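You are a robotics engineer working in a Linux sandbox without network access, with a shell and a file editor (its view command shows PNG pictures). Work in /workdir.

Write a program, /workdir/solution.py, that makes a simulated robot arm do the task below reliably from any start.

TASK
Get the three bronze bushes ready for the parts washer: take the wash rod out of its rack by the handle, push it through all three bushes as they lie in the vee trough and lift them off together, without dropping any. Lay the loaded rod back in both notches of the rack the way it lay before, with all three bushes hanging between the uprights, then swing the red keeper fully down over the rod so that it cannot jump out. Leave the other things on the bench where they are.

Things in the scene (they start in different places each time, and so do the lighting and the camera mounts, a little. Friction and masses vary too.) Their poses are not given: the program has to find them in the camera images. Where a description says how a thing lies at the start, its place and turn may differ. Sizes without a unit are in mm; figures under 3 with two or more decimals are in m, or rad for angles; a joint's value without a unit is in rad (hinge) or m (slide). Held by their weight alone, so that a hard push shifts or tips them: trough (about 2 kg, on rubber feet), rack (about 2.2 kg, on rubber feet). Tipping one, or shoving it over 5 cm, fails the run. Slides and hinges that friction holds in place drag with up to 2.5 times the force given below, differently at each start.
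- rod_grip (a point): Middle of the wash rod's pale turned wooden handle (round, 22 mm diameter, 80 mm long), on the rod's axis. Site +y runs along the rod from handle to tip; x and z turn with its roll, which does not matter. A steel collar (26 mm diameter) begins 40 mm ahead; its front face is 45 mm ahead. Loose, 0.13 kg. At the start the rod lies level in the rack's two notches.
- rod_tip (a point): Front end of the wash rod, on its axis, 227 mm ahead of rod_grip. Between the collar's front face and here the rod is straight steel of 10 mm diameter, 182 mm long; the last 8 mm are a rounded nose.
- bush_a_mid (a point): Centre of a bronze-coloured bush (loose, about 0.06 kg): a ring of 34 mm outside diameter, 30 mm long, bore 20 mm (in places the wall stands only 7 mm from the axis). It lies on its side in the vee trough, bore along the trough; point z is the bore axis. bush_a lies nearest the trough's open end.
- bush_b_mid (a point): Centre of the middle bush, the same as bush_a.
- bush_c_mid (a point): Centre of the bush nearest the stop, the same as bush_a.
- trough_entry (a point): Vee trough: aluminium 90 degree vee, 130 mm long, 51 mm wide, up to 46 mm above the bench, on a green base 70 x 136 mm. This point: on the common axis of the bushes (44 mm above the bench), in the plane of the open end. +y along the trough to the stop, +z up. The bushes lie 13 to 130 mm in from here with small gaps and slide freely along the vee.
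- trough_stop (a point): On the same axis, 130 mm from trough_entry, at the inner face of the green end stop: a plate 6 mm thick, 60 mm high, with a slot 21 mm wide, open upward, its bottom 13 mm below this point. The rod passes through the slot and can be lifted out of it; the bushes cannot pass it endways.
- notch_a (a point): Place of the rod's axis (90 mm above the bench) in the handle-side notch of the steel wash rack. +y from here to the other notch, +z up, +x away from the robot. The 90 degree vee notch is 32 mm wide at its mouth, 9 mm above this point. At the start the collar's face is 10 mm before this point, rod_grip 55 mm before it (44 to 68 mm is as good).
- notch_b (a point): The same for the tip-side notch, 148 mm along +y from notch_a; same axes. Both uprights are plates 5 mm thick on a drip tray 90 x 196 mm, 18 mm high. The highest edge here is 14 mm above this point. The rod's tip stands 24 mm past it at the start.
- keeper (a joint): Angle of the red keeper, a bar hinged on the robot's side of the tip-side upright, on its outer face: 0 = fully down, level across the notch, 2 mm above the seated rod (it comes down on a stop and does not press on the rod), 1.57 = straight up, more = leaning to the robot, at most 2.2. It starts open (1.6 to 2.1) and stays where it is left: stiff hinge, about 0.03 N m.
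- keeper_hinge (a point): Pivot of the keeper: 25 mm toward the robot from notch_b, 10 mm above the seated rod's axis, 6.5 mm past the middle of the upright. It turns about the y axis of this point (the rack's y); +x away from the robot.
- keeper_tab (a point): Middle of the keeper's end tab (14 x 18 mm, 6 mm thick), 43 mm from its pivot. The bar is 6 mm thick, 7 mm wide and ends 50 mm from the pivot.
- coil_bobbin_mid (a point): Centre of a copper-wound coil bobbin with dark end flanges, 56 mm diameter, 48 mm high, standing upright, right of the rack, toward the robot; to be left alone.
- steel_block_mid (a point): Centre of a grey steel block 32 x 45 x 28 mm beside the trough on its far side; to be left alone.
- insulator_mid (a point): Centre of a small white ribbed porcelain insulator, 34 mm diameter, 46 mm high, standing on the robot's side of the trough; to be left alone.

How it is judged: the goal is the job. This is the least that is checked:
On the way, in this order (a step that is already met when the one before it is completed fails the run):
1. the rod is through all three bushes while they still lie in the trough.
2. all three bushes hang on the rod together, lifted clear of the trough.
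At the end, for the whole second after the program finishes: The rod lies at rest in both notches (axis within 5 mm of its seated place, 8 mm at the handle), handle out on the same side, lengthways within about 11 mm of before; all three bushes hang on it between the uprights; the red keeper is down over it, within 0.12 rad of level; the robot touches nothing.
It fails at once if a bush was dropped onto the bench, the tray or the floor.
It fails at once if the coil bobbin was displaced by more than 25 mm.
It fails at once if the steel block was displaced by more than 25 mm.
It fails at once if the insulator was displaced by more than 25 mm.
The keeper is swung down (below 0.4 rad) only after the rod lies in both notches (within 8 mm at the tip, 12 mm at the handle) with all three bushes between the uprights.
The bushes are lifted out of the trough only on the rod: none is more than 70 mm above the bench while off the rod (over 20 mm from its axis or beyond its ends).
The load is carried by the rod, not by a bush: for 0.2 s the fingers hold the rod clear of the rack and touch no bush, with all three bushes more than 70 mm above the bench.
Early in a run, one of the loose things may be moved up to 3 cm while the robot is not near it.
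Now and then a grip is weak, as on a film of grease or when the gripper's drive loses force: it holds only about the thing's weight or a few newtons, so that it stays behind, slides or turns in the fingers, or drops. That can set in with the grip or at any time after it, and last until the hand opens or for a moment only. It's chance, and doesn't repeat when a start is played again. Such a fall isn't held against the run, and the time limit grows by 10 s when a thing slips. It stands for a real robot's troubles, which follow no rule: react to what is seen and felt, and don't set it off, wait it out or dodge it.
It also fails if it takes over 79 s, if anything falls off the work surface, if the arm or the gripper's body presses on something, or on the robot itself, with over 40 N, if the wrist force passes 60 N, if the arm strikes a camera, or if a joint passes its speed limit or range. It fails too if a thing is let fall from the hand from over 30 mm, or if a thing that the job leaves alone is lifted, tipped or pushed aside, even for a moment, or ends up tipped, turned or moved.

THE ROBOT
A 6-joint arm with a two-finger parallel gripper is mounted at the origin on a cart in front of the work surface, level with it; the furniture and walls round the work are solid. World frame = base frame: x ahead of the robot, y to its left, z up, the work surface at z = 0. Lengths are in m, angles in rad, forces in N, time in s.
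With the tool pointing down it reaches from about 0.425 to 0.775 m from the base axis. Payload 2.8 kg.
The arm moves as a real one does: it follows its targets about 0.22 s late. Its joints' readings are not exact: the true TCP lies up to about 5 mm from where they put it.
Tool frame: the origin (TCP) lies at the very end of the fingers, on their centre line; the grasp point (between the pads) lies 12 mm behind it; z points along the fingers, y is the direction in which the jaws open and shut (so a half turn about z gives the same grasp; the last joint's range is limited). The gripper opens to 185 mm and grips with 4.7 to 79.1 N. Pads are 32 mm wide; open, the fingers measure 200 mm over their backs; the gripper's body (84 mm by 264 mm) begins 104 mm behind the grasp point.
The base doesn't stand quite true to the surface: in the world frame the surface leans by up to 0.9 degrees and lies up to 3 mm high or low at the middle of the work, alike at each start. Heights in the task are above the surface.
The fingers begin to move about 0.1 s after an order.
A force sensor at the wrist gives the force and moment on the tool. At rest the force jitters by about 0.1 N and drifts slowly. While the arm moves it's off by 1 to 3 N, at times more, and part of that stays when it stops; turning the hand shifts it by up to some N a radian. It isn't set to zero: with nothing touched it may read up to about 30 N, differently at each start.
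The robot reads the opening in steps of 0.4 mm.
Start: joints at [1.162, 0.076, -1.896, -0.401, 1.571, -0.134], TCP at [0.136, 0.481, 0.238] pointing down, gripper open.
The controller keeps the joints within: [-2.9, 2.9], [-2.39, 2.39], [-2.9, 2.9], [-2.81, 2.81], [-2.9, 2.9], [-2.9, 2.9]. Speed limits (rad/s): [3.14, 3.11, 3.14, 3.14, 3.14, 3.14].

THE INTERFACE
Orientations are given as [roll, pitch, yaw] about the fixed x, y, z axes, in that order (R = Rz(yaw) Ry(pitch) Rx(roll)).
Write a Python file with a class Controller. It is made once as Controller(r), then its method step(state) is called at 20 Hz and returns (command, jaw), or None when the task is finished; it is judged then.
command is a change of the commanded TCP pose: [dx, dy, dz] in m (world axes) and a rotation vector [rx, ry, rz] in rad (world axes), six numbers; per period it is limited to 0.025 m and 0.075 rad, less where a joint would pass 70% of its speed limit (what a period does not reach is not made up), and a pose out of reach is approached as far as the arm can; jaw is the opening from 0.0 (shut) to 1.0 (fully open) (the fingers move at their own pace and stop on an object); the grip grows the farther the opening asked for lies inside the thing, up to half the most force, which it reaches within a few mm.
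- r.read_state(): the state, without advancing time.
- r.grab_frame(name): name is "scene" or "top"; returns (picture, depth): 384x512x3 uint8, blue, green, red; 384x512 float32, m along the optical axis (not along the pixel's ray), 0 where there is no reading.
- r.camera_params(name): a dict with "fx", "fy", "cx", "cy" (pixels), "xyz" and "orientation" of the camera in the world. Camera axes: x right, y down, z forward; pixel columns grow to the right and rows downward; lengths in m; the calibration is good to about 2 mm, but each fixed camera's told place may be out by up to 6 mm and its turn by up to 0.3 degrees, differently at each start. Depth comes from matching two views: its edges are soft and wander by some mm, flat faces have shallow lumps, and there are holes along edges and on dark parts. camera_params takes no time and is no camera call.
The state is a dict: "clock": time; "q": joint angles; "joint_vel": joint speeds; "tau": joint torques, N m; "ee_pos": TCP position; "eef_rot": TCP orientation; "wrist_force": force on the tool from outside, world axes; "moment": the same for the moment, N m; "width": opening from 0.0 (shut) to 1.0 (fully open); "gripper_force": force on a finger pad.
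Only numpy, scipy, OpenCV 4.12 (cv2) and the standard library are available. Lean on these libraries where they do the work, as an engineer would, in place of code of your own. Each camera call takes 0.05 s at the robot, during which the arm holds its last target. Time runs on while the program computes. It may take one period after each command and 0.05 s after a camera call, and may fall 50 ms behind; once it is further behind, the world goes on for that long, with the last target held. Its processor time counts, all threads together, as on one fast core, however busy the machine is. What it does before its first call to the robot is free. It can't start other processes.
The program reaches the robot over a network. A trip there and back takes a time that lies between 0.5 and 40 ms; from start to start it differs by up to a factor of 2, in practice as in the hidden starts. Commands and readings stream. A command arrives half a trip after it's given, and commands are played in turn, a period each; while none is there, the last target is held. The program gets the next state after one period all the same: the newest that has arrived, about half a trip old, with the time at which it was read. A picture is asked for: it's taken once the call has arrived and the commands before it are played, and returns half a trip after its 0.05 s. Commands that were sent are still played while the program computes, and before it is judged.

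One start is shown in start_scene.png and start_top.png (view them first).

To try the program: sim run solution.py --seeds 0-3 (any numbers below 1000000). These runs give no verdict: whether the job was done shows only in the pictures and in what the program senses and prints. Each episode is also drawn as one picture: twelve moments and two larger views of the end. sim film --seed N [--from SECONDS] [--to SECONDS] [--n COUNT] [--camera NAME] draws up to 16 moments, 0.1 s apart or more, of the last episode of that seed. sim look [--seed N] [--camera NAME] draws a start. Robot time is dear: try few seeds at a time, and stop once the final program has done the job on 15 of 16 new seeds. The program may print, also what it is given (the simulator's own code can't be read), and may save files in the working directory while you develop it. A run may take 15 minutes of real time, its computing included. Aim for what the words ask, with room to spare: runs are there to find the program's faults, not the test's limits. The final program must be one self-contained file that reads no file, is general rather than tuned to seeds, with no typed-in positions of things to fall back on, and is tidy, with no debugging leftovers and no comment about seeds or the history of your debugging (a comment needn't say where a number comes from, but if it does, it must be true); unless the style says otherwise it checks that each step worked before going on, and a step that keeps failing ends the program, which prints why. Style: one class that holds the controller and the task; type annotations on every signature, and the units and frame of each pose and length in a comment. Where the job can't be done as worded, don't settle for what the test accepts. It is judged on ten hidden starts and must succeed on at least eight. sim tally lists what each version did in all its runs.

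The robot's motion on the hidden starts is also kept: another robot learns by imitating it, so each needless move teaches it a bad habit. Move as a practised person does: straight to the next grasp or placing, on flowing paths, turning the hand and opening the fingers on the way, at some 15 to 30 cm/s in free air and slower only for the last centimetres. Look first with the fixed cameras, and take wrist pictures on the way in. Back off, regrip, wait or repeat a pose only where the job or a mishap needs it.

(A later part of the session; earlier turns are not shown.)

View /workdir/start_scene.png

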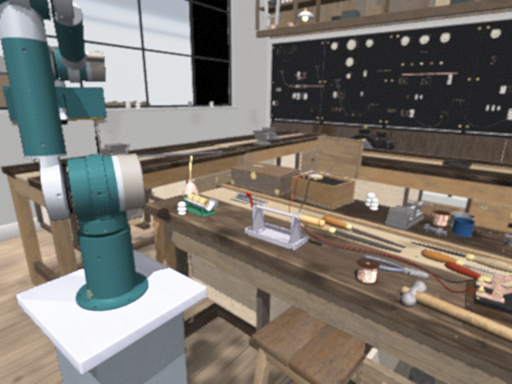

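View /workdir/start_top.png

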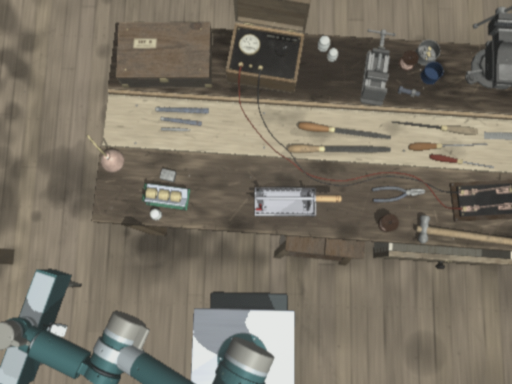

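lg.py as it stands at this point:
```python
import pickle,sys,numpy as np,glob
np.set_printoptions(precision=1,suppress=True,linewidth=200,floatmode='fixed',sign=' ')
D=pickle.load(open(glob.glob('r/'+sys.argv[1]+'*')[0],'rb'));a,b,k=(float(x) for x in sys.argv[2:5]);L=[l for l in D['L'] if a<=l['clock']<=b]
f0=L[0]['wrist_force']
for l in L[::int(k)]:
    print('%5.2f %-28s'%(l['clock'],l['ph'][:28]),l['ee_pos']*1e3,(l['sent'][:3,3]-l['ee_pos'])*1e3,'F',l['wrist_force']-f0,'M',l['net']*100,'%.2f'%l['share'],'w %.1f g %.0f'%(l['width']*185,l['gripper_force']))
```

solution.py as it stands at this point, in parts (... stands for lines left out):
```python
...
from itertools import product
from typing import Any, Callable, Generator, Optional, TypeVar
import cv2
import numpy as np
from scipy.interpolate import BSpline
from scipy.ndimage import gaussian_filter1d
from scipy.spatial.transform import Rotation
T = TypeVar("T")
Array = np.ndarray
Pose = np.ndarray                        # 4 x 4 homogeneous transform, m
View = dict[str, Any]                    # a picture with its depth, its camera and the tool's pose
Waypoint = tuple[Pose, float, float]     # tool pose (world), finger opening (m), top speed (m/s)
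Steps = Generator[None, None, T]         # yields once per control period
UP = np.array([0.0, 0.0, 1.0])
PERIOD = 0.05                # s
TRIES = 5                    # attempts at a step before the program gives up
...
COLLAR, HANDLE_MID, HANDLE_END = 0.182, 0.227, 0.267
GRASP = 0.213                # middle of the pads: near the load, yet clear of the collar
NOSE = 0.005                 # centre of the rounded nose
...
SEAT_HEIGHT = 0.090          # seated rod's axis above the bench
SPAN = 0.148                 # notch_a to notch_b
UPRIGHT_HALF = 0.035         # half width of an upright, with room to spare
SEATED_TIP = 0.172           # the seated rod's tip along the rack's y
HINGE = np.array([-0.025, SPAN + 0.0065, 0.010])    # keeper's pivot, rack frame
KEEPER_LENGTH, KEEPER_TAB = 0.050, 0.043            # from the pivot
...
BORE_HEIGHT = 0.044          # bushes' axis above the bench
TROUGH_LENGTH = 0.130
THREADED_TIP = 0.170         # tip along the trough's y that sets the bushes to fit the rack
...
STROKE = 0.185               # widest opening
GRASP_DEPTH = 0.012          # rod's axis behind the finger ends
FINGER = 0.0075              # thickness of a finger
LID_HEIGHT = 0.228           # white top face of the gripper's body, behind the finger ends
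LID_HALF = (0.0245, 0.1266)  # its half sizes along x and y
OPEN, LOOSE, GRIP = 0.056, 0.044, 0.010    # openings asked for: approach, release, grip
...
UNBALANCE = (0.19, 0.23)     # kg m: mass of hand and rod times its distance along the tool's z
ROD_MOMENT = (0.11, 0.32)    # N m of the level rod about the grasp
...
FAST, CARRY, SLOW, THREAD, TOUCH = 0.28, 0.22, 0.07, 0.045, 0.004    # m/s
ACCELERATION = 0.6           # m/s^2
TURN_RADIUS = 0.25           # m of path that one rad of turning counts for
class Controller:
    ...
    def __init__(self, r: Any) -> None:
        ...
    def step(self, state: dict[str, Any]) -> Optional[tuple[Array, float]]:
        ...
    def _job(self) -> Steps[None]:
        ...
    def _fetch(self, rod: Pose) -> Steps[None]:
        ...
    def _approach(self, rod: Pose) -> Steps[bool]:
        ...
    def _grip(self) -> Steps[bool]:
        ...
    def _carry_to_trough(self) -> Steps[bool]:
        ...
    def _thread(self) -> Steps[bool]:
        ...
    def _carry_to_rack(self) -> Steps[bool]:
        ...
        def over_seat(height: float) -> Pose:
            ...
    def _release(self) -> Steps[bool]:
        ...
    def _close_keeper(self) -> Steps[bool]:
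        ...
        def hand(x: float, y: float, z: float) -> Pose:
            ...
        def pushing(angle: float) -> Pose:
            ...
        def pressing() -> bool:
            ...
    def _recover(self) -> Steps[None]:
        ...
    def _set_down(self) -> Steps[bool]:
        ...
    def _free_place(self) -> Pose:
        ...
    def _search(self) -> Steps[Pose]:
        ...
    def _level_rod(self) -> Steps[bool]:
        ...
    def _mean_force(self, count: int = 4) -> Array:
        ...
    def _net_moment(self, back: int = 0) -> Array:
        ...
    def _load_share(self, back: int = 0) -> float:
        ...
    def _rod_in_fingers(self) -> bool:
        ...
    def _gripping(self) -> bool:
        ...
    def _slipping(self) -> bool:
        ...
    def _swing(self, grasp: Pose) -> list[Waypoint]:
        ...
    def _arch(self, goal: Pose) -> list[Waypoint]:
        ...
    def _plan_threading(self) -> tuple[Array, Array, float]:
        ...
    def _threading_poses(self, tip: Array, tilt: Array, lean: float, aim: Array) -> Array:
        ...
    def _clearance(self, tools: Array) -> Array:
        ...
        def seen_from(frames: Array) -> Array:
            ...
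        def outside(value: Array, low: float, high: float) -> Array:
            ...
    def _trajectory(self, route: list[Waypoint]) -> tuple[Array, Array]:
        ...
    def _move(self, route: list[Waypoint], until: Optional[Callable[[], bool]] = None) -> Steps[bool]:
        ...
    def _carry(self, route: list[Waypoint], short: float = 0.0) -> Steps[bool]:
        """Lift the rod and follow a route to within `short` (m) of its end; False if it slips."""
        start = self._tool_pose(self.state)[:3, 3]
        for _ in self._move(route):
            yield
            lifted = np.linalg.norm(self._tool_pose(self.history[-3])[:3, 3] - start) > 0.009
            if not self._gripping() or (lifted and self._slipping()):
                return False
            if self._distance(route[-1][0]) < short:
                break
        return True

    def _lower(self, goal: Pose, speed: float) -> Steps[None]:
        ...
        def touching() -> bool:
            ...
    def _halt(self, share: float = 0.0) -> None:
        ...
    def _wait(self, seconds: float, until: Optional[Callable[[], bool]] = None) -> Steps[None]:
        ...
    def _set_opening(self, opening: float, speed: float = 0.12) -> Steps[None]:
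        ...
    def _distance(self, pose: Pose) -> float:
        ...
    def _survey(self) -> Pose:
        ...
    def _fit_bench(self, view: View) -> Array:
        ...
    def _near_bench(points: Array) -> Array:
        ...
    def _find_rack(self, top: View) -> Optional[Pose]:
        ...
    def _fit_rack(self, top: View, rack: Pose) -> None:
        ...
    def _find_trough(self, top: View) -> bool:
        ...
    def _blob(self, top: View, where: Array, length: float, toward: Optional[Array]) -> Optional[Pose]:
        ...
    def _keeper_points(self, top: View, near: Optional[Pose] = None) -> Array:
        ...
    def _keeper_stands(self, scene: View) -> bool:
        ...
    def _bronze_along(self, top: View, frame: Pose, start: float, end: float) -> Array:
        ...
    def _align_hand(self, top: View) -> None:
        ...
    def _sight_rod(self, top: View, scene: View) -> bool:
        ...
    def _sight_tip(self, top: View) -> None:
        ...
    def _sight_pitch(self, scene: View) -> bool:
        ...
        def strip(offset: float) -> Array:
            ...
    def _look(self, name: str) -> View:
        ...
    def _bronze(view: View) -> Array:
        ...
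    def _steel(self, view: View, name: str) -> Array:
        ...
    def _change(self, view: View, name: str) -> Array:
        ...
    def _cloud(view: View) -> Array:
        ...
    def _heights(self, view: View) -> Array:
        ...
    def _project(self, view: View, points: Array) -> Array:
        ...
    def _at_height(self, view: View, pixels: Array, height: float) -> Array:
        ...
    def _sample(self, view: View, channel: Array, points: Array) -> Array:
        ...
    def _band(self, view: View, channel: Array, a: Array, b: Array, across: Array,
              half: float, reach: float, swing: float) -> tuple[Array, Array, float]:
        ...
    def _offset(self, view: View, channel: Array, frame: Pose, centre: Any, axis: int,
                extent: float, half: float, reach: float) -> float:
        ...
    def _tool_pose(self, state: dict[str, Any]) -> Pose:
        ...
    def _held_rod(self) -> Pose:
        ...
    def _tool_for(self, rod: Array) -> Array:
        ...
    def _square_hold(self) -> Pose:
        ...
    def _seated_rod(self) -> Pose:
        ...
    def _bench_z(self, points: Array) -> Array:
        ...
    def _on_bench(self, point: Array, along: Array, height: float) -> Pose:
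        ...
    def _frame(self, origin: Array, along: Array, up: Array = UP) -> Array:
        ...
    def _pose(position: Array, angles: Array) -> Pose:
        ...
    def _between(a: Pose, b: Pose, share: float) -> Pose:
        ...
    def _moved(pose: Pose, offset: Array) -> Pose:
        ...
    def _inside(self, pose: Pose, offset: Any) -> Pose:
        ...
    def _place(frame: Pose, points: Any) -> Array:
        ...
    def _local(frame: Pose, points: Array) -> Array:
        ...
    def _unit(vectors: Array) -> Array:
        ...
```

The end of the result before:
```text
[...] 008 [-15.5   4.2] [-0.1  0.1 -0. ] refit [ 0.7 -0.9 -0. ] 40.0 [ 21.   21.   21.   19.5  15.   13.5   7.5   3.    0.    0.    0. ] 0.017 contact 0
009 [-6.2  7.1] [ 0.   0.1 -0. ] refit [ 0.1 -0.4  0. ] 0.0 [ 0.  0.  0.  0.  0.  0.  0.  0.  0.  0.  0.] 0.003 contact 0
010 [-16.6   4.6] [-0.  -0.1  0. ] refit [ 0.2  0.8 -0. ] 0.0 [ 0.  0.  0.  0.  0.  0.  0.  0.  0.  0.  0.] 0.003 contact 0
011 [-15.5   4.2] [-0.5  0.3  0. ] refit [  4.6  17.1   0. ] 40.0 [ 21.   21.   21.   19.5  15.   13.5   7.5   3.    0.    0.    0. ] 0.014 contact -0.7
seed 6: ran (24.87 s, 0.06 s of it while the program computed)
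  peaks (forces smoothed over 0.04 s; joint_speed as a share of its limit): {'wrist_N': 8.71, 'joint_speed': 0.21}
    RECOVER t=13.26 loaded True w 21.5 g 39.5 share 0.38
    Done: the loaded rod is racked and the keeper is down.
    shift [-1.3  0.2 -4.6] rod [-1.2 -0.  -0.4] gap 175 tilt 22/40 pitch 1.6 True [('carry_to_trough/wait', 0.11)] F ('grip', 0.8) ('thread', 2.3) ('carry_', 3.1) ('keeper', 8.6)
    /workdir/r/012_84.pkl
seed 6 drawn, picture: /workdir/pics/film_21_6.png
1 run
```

```bash
cd /workdir; python3 lg.py 012 11.5 15.5 1
```

```text
11.51 thread                       [ 520.4   13.3   61.9] [-5.4  1.7 -7.0] F [ 0.0  0.0  0.0] M [  9.3 -18.7 -12.6] 1.94 w 21.5 g 40
11.56 thread                       [ 519.5   13.5   60.8] [-5.4  2.0 -7.1] F [-0.1  0.0  0.0] M [  9.4 -18.8 -12.9] 1.94 w 21.5 g 40
11.61 thread                       [ 518.6   13.8   59.7] [-5.5  2.4 -7.2] F [ 0.1  0.3  0.0] M [ 11.1 -18.1 -13.3] 1.87 w 21.5 g 40
11.66 thread                       [ 517.7   14.2   58.6] [-5.6  2.7 -7.3] F [ 0.4 -0.4 -0.1] M [ 11.6 -17.5 -12.9] 1.79 w 21.5 g 40
11.71 thread                       [ 516.8   14.6   57.5] [-5.7  3.0 -7.5] F [ 0.6  0.2  0.4] M [ 10.1 -17.6 -12.0] 1.79 w 21.5 g 40
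11.76 thread                       [ 515.9   15.1   56.4] [-5.8  3.4 -7.6] F [ 0.6  0.6  0.2] M [  8.9 -16.5 -11.8] 1.68 w 21.5 g 40
11.81 thread                       [ 515.0   15.7   55.3] [-6.0  3.8 -7.9] F [ 0.1 -0.0  0.6] M [  8.9 -15.1 -12.2] 1.54 w 21.5 g 40
11.86 thread                       [ 514.0   16.3   54.1] [-6.1  4.2 -8.1] F [ 0.3 -0.1  0.3] M [ 10.6 -16.8 -11.2] 1.67 w 21.5 g 40
11.91 thread                       [ 513.1   17.0   52.9] [-6.3  4.9 -8.3] F [ 0.3  0.1  0.3] M [ 10.0 -14.8  -9.8] 1.47 w 21.5 g 40
11.96 thread                       [ 512.1   17.7   51.7] [-6.4  5.9 -8.5] F [ 0.4 -0.2 -0.1] M [  8.0 -13.9  -9.9] 1.39 w 21.5 g 40
12.01 thread                       [ 511.1   18.6   50.4] [-6.2  7.6 -8.3] F [ 0.2  0.2  0.4] M [  6.9 -13.7  -8.5] 1.35 w 21.5 g 40
12.06 thread                       [ 510.0   19.5   49.1] [-5.3 10.1 -7.4] F [ 0.1 -0.1  0.4] M [  4.4 -12.9  -7.7] 1.27 w 21.5 g 40
12.11 thread                       [ 508.9   20.6   47.7] [-4.9 11.9 -7.0] F [ 0.4 -0.0  0.2] M [  1.5 -13.7  -4.1] 1.34 w 21.5 g 40
12.16 thread                       [ 507.8   21.9   46.3] [-4.8 12.8 -7.0] F [ 0.8  0.1  0.0] M [  0.1 -13.6  -3.1] 1.32 w 21.5 g 40
12.21 thread                       [ 506.8   23.5   45.0] [-4.9 13.1 -7.2] F [ 0.5  0.6  0.3] M [  0.6 -14.0  -3.1] 1.34 w 21.5 g 40
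12.26 thread                       [ 506.0   24.9   43.9] [-5.3 13.4 -7.6] F [ 0.5  0.0  0.4] M [ -0.2 -12.5  -2.8] 1.19 w 21.5 g 40
12.31 thread                       [ 505.4   26.6   43.0] [-5.8 13.9 -8.0] F [ 0.3  0.1  1.0] M [  3.7 -10.5  -5.3] 0.99 w 21.5 g 40
12.36 thread                       [ 504.8   28.8   42.0] [-6.0 14.4 -8.2] F [ 0.9 -0.4  1.2] M [ 11.7 -10.6  -9.8] 0.98 w 21.5 g 40
12.41 thread                       [ 504.0   31.2   40.9] [-5.3 15.3 -7.5] F [ 0.4  0.6  0.8] M [ 11.4 -12.4 -10.0] 1.14 w 21.5 g 40
12.46 thread                       [ 503.0   33.6   39.6] [-4.2 16.4 -6.2] F [ 1.1  0.4  0.5] M [  7.7 -10.1  -7.2] 0.93 w 21.5 g 40
12.51 thread                       [ 501.9   36.0   38.2] [-2.9 17.5 -4.8] F [ 1.3  0.3  0.3] M [ -1.7 -11.8  -1.5] 1.09 w 21.5 g 40
12.56 thread                       [ 500.8   38.6   36.8] [-1.7 18.4 -3.5] F [ 0.8  0.2  0.3] M [ -2.1 -11.2  -0.9] 1.03 w 21.5 g 40
12.61 thread                       [ 499.9   41.4   35.6] [-0.6 19.1 -2.4] F [ 1.2 -0.5  0.2] M [ -1.4 -11.9  -1.8] 1.09 w 21.5 g 40
12.66 thread                       [ 499.4   44.5   34.9] [ 0.1 19.4 -1.6] F [ 0.7  0.0  0.5] M [ -3.3 -11.5  -0.9] 1.06 w 21.5 g 40
12.71 thread                       [ 499.2   47.9   34.5] [ 0.4 19.6 -1.3] F [ 0.6  0.4  0.7] M [ -0.7 -11.4  -0.6] 1.05 w 21.5 g 40
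12.76 thread                       [ 498.9   51.4   34.1] [ 0.9 19.6 -0.9] F [ 1.1  0.0  1.0] M [ -2.4 -10.8  -1.4] 1.00 w 21.5 g 40
12.81 thread                       [ 498.3   55.0   33.7] [ 1.6 19.4 -0.5] F [ 0.6  0.4  0.4] M [ -3.1 -12.5  -1.0] 1.15 w 21.5 g 40
12.86 thread                       [ 497.7   58.5   33.2] [ 2.3 18.0 -0.1] F [ 0.7  0.6  0.4] M [ -0.3 -10.4  -0.1] 0.96 w 21.5 g 40
12.91 thread                       [ 497.3   62.1   32.9] [  2.8  15.2   0.3] F [ 0.5  0.3 -0.0] M [ -1.8 -10.1  -1.4] 0.93 w 21.5 g 40
12.96 thread                       [ 497.7   65.6   33.0] [  2.4  11.6   0.9] F [ 1.1  0.3 -0.0] M [ -3.1 -10.8  -0.9] 0.34 w 21.5 g 40
13.01 carry_to_rack/carry          [ 498.7   69.0   33.6] [ 1.4  8.3  2.6] F [ 0.5  0.5  0.1] M [ -3.0 -10.3  -0.6] 0.33 w 21.5 g 40
13.06 carry_to_rack/carry          [ 499.7   71.9   34.1] [ 0.4  5.4  5.5] F [ 1.6  0.6  0.2] M [  0.8 -11.5   0.0] 0.36 w 21.5 g 40
13.11 carry_to_rack/carry          [ 500.0   74.1   34.2] [ 0.1  3.2  9.0] F [ 1.2  0.8  0.7] M [  1.6 -11.5  -1.2] 0.36 w 21.5 g 40
13.16 carry_to_rack/carry          [ 499.9   75.6   34.1] [  0.2   1.7  12.9] F [ 1.4  1.1  0.7] M [  2.3 -12.3  -0.2] 0.39 w 21.5 g 40
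13.21 carry_to_rack/carry          [ 499.1   76.4   33.7] [  1.0   0.8  17.3] F [ 1.5  0.8 -0.4] M [  1.3 -11.3  -1.5] 0.36 w 21.5 g 40
13.26 carry_to_rack/carry          [ 498.4   76.9   34.3] [ 0.8  0.2  8.4] F [ 0.7  0.5 -1.0] M [ -1.9 -12.0  -1.0] 0.38 w 21.5 g 40
13.31 recover/recover/wait         [ 498.4   77.2   36.6] [ 0.9 -0.1  6.1] F [ 0.9 -0.1 -0.8] M [ -3.6 -12.5  -1.0] 0.39 w 21.5 g 40
13.36 recover/recover/wait         [ 498.8   77.3   40.1] [ 0.4 -0.2  2.6] F [ 0.6  0.2 -1.5] M [ -2.5 -10.9  -0.8] 0.34 w 21.5 g 40
13.41 recover/recover/wait         [ 499.8   77.4   43.5] [-0.6 -0.3 -0.8] F [ 0.5  0.5 -0.6] M [ -4.1 -31.9   0.6] 1.00 w 21.5 g 40
13.46 recover/recover/wait         [ 500.6   77.4   45.2] [-1.4 -0.3 -2.5] F [ 1.4  0.6 -0.2] M [  3.4 -34.2  -1.1] 1.07 w 21.5 g 40
13.51 recover/recover/wait         [ 500.4   77.4   45.1] [-1.2 -0.3 -2.5] F [ 0.7  0.6 -2.3] M [  2.1 -31.3  -0.6] 0.98 w 21.5 g 40
13.56 recover/recover/wait         [ 500.3   77.4   45.1] [-1.1 -0.3 -2.4] F [ 1.1  0.3 -1.7] M [  4.2 -37.3  -2.3] 1.17 w 21.5 g 40
13.61 recover/recover/wait         [ 500.3   77.4   45.1] [-1.1 -0.3 -2.4] F [ 1.1  0.3 -1.5] M [ -2.9 -38.3  -0.2] 1.20 w 21.5 g 40
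13.66 recover/recover/wait         [ 500.3   77.5   45.1] [-1.1 -0.4 -1.8] F [ 0.9  0.3 -1.5] M [ -1.6 -36.8   0.3] 1.15 w 21.5 g 40
13.78 recover/recover/level_rod/mo [ 500.3   77.6   45.1] [-1.1 -0.6  0.2] F [ 0.9  0.2 -1.4] M [ -1.0 -36.3   0.2] 1.14 w 21.5 g 40
13.83 recover/recover/level_rod/mo [ 500.3   77.6   44.9] [-1.0 -0.7  3.5] F [ 1.0  0.2 -1.4] M [  1.2 -37.8  -1.2] 1.20 w 21.5 g 40
13.88 recover/recover/level_rod/mo [ 500.2   77.6   44.8] [-0.9 -0.7  6.3] F [ 1.2  0.2 -1.6] M [ -1.3 -37.2  -0.3] 1.18 w 21.5 g 40
13.93 recover/recover/level_rod/mo [ 500.1   77.6   44.7] [-0.9 -0.8  7.7] F [ 1.7 -0.1 -0.8] M [ -2.5 -37.9   0.8] 1.21 w 21.5 g 40
13.98 recover/recover/level_rod/mo [ 499.0   78.0   44.0] [ 0.2 -1.2  8.7] F [ 1.1  1.2 -1.9] M [ -2.3 -37.8   2.8] 1.20 w 21.5 g 40
14.03 recover/recover/level_rod/mo [ 497.5   77.8   43.7] [ 1.7 -1.0  9.0] F [ 0.6  0.1 -2.7] M [  0.4 -35.0  -0.9] 1.12 w 21.5 g 40
14.08 recover/recover/level_rod/wa [ 497.2   77.7   45.0] [ 2.1 -0.8  7.7] F [ 0.4  0.4 -2.8] M [ -8.6 -36.4   2.9] 1.16 w 21.5 g 40
14.13 recover/recover/level_rod/wa [ 497.7   77.7   47.3] [ 1.6 -0.8  5.4] F [ 0.6  0.5 -1.3] M [ -4.1 -36.7  -1.2] 1.17 w 21.5 g 40
14.18 recover/recover/level_rod/wa [ 498.6   77.7   49.6] [ 0.7 -0.9  3.0] F [ 1.3  0.8 -1.0] M [ -2.1 -36.0  -1.0] 1.15 w 21.5 g 40
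14.23 recover/recover/level_rod/wa [ 499.2   77.7   51.3] [ 0.1 -0.9  1.4] F [ 1.1  0.5 -1.1] M [ -0.5 -34.7  -1.3] 1.11 w 21.5 g 40
14.28 recover/recover/level_rod/wa [ 499.4   77.7   52.2] [-0.1 -0.9  0.5] F [ 1.0  0.6 -1.2] M [  0.5 -35.4  -0.6] 1.13 w 21.5 g 40
14.33 recover/recover/level_rod/wa [ 499.4   77.6   52.6] [-0.1 -0.8  0.8] F [ 1.0  0.7 -1.4] M [ -0.4 -36.1  -0.8] 1.15 w 21.5 g 40
14.47 carry_to_rack/carry          [ 499.2   77.4   52.9] [ 0.1 -0.6  2.8] F [ 1.0  0.7 -1.6] M [ -1.1 -35.5  -1.5] 1.13 w 21.5 g 40
14.52 carry_to_rack/carry          [ 499.2   77.4   53.0] [ 0.1 -0.5  6.1] F [ 1.0  0.6 -1.5] M [ -1.2 -35.5  -1.3] 1.13 w 21.5 g 40
14.57 carry_to_rack/carry          [ 499.2   77.3   53.1] [ 0.1 -0.5  9.6] F [ 1.1  0.6 -1.6] M [ -0.2 -35.8  -1.0] 1.14 w 21.5 g 40
14.62 carry_to_rack/carry          [ 499.0   77.3   53.4] [ 0.2 -0.5 13.1] F [ 0.8  0.6 -1.9] M [ -0.9 -36.7   0.4] 1.17 w 21.5 g 40
14.67 carry_to_rack/carry          [ 498.8   77.2   54.2] [ 0.5 -0.4 16.3] F [ 1.1  0.2 -2.2] M [ -1.3 -38.3   0.4] 1.22 w 21.5 g 40
14.72 carry_to_rack/carry          [ 498.7   77.2   55.9] [ 0.6 -0.4 19.0] F [ 1.2  0.5 -2.4] M [ -1.7 -39.2  -1.2] 1.25 w 21.5 g 40
14.77 carry_to_rack/carry          [ 498.8   77.2   58.5] [ 0.4 -0.4 21.3] F [ 0.8  0.6 -2.2] M [ -2.2 -38.4  -2.1] 1.22 w 21.5 g 40
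14.82 carry_to_rack/carry          [ 499.1   77.2   61.8] [ 0.2 -0.4 23.3] F [ 0.6  0.4 -1.9] M [ -1.3 -37.4  -1.7] 1.19 w 21.5 g 40
14.87 carry_to_rack/carry          [ 499.3   77.2   65.4] [-0.0 -1.9 24.5] F [ 0.8  0.4 -1.7] M [ -0.7 -38.2   0.9] 1.22 w 21.5 g 40
14.92 carry_to_rack/carry          [ 499.5   77.2   69.4] [-0.0 -6.2 25.5] F [ 0.6  0.5 -2.0] M [ -1.0 -37.2  -1.1] 1.19 w 21.5 g 40
14.97 carry_to_rack/carry          [ 499.5   77.2   73.6] [  0.0 -12.5  26.3] F [ 0.7  0.3 -2.0] M [ -0.3 -35.4  -2.0] 1.13 w 21.5 g 40
15.02 carry_to_rack/carry          [ 499.6   77.2   78.2] [  0.2 -19.9  26.5] F [ 0.7  0.5 -1.5] M [ -1.1 -36.7  -1.2] 1.17 w 21.5 g 40
15.07 carry_to_rack/carry          [ 499.6   77.2   82.9] [  0.4 -27.9  26.3] F [ 1.2  1.1 -1.3] M [ -1.4 -37.0  -0.8] 1.18 w 21.5 g 40
15.12 carry_to_rack/carry          [ 499.6   76.3   87.8] [  0.6 -35.5  25.7] F [ 1.3  2.0 -1.3] M [ -0.3 -37.2  -1.7] 1.19 w 21.5 g 40
15.17 carry_to_rack/carry          [ 499.7   73.5   92.7] [  0.8 -41.6  25.0] F [ 0.9  1.9 -1.7] M [ -1.9 -35.5  -0.4] 1.13 w 21.5 g 40
15.22 carry_to_rack/carry          [ 499.9   69.2   97.6] [  0.8 -46.5  24.1] F [ 1.4  1.8 -1.6] M [ -1.5 -37.7  -1.0] 1.20 w 21.5 g 40
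15.27 carry_to_rack/carry          [ 500.1   63.5  102.3] [  0.6 -50.3  22.9] F [ 1.1  1.4 -2.1] M [ -1.5 -35.8  -2.2] 1.14 w 21.5 g 40
15.32 carry_to_rack/carry          [ 500.4   56.7  107.0] [  0.2 -53.5  21.3] F [ 1.1  1.4 -1.5] M [  0.3 -36.5  -1.2] 1.16 w 21.5 g 40
15.37 carry_to_rack/carry          [ 500.7   49.1  111.5] [ -0.4 -55.9  19.5] F [ 1.1  1.1 -1.4] M [ -1.2 -33.1  -0.6] 1.06 w 21.5 g 40
15.42 carry_to_rack/carry          [ 501.0   40.9  115.8] [ -1.1 -58.1  17.5] F [ 1.1  1.3 -1.2] M [ -2.8 -36.4  -1.6] 1.16 w 21.5 g 40
15.47 carry_to_rack/carry          [ 501.3   32.2  119.8] [ -1.8 -59.9  15.3] F [ 0.6  0.9 -1.8] M [ -1.1 -36.6  -1.0] 1.17 w 21.5 g 40
```

```bash
cd /workdir; python3 - <<'E'
s=open('solution.py').read()
def rep(a,b):
    global s
    assert s.count(a)==1,a
    s=s.replace(a,b)
rep("        start = self._tool_pose(self.state)[:3, 3]\n        for _ in self._move(route):","        clear, lifted = self.target[2, 3] + 0.013, False    # world z (m) at which it hangs free\n        for _ in self._move(route):")
rep("lifted = np.linalg.norm(self._tool_pose(self.history[-3])[:3, 3] - start) > 0.009","lifted = lifted or self._tool_pose(self.history[-3])[2, 3] > clear")
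open('solution.py','w').write(s)
E
cat solution.py tail.py > dev.py; sim run dev.py --seeds 39 | grep -v -e printed -e drawn;  sim run dev.py --seeds 7-12 | grep -v -e printed -e drawn
```

```text
seed 39: ran (22.11 s, 0.06 s of it while the program computed)
  peaks (forces smoothed over 0.04 s; joint_speed as a share of its limit): {'wrist_N': 7.53, 'joint_speed': 0.2}
    Done: the loaded rod is racked and the keeper is down.
    shift [-2.5  4.   3.1] rod [ 1.1 -0.  -1. ] gap 164 tilt 27/0 [('carry_to_trough/wait', 0.11)] F ('grip', 2.1) ('thread', 1.9) ('carry_', 3.1) ('keeper', 7.9)
    /workdir/r/013_39.pkl
1 run
seed 7: ran (23.44 s, 0.11 s of it while the program computed)
  peaks (forces smoothed over 0.04 s; joint_speed as a share of its limit): {'wrist_N': 7.21, 'joint_speed': 0.25}
    Done: the loaded rod is racked and the keeper is down.
    shift [-2.   0.3 -0.3] rod [-0.3 -0.  -0.4] gap 380 tilt 0/0 [('carry_to_trough/wait', 0.1)] F ('grip', 2.3) ('thread', 0.8) ('carry_', 3.2) ('keeper', 7.2)
    /workdir/r/014_59.pkl
seed 8: ran (23.87 s, 0.25 s of it while the program computed)
  peaks (forces smoothed over 0.04 s; joint_speed as a share of its limit): {'wrist_N': 7.77, 'joint_speed': 0.23}
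    Done: the loaded rod is racked and the keeper is down.
    shift [-0.6  1.   1.9] rod [ 1.2 -0.  -0.4] gap 444 tilt 0/0 [('carry_to_trough/wait', 0.1)] F ('grip', 3.2) ('thread', 1.3) ('carry_', 2.8) ('keeper', 8.1)
    /workdir/r/016_62.pkl
seed 9: ran (22.05 s, 0.07 s of it while the program computed)
  peaks (forces smoothed over 0.04 s; joint_speed as a share of its limit): {'wrist_N': 8.44, 'joint_speed': 0.23}
    Done: the loaded rod is racked and the keeper is down.
    shift [-8.2 -1.2  4.5] rod [ 0.7 -0.  -1.1] gap 324 tilt 0/0 [('fetch/approach/move', 0.09)] F ('grip', 1.4) ('thread', 1.0) ('carry_', 2.5) ('keeper', 8.6)
    /workdir/r/017_65.pkl
seed 10: ran (26.1 s, 0.07 s of it while the program computed)
  peaks (forces smoothed over 0.04 s; joint_speed as a share of its limit): {'wrist_N': 8.02, 'joint_speed': 0.26}
    Done: the loaded rod is racked and the keeper is down.
    shift [-0.5 -2.5  3.1] rod [ 1.5 -0.   0.2] gap 369 tilt 0/0 [('carry_to_trough/wait', 0.1)] F ('grip', 2.0) ('thread', 1.3) ('carry_', 2.8) ('keeper', 8.4)
    /workdir/r/015_66.pkl
seed 11: ran (24.05 s, 0.07 s of it while the program computed)
  peaks (forces smoothed over 0.04 s; joint_speed as a share of its limit): {'wrist_N': 6.84, 'joint_speed': 0.23}
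    Done: the loaded rod is racked and the keeper is down.
    shift [ 5.5 -0.8  2.7] rod [ 0.  -0.  -5.2] gap 425 tilt 0/0 [] F ('grip', 2.6) ('thread', 0.8) ('carry_', 2.8) ('keeper', 7.3)
    /workdir/r/018_94.pkl
seed 12: ran (25.6 s, 0.06 s of it while the program computed)
  peaks (forces smoothed over 0.04 s; joint_speed as a share of its limit): {'wrist_N': 22.25, 'joint_speed': 0.25}
    RECOVER t=6.44 loaded False w 21.9 g 15.6 share 1.06
    Done: the loaded rod is racked and the keeper is down.
    shift [ 0.3 -1.6  3. ] pitch -7.7 True rod [ 3.  -0.  -5.4] gap 416 tilt 0/0 [] F ('grip', 2.0) ('thread', 1.1) ('carry_', 10.6) ('keeper', 23.4)
    /workdir/r/019_97.pkl
6 run
```

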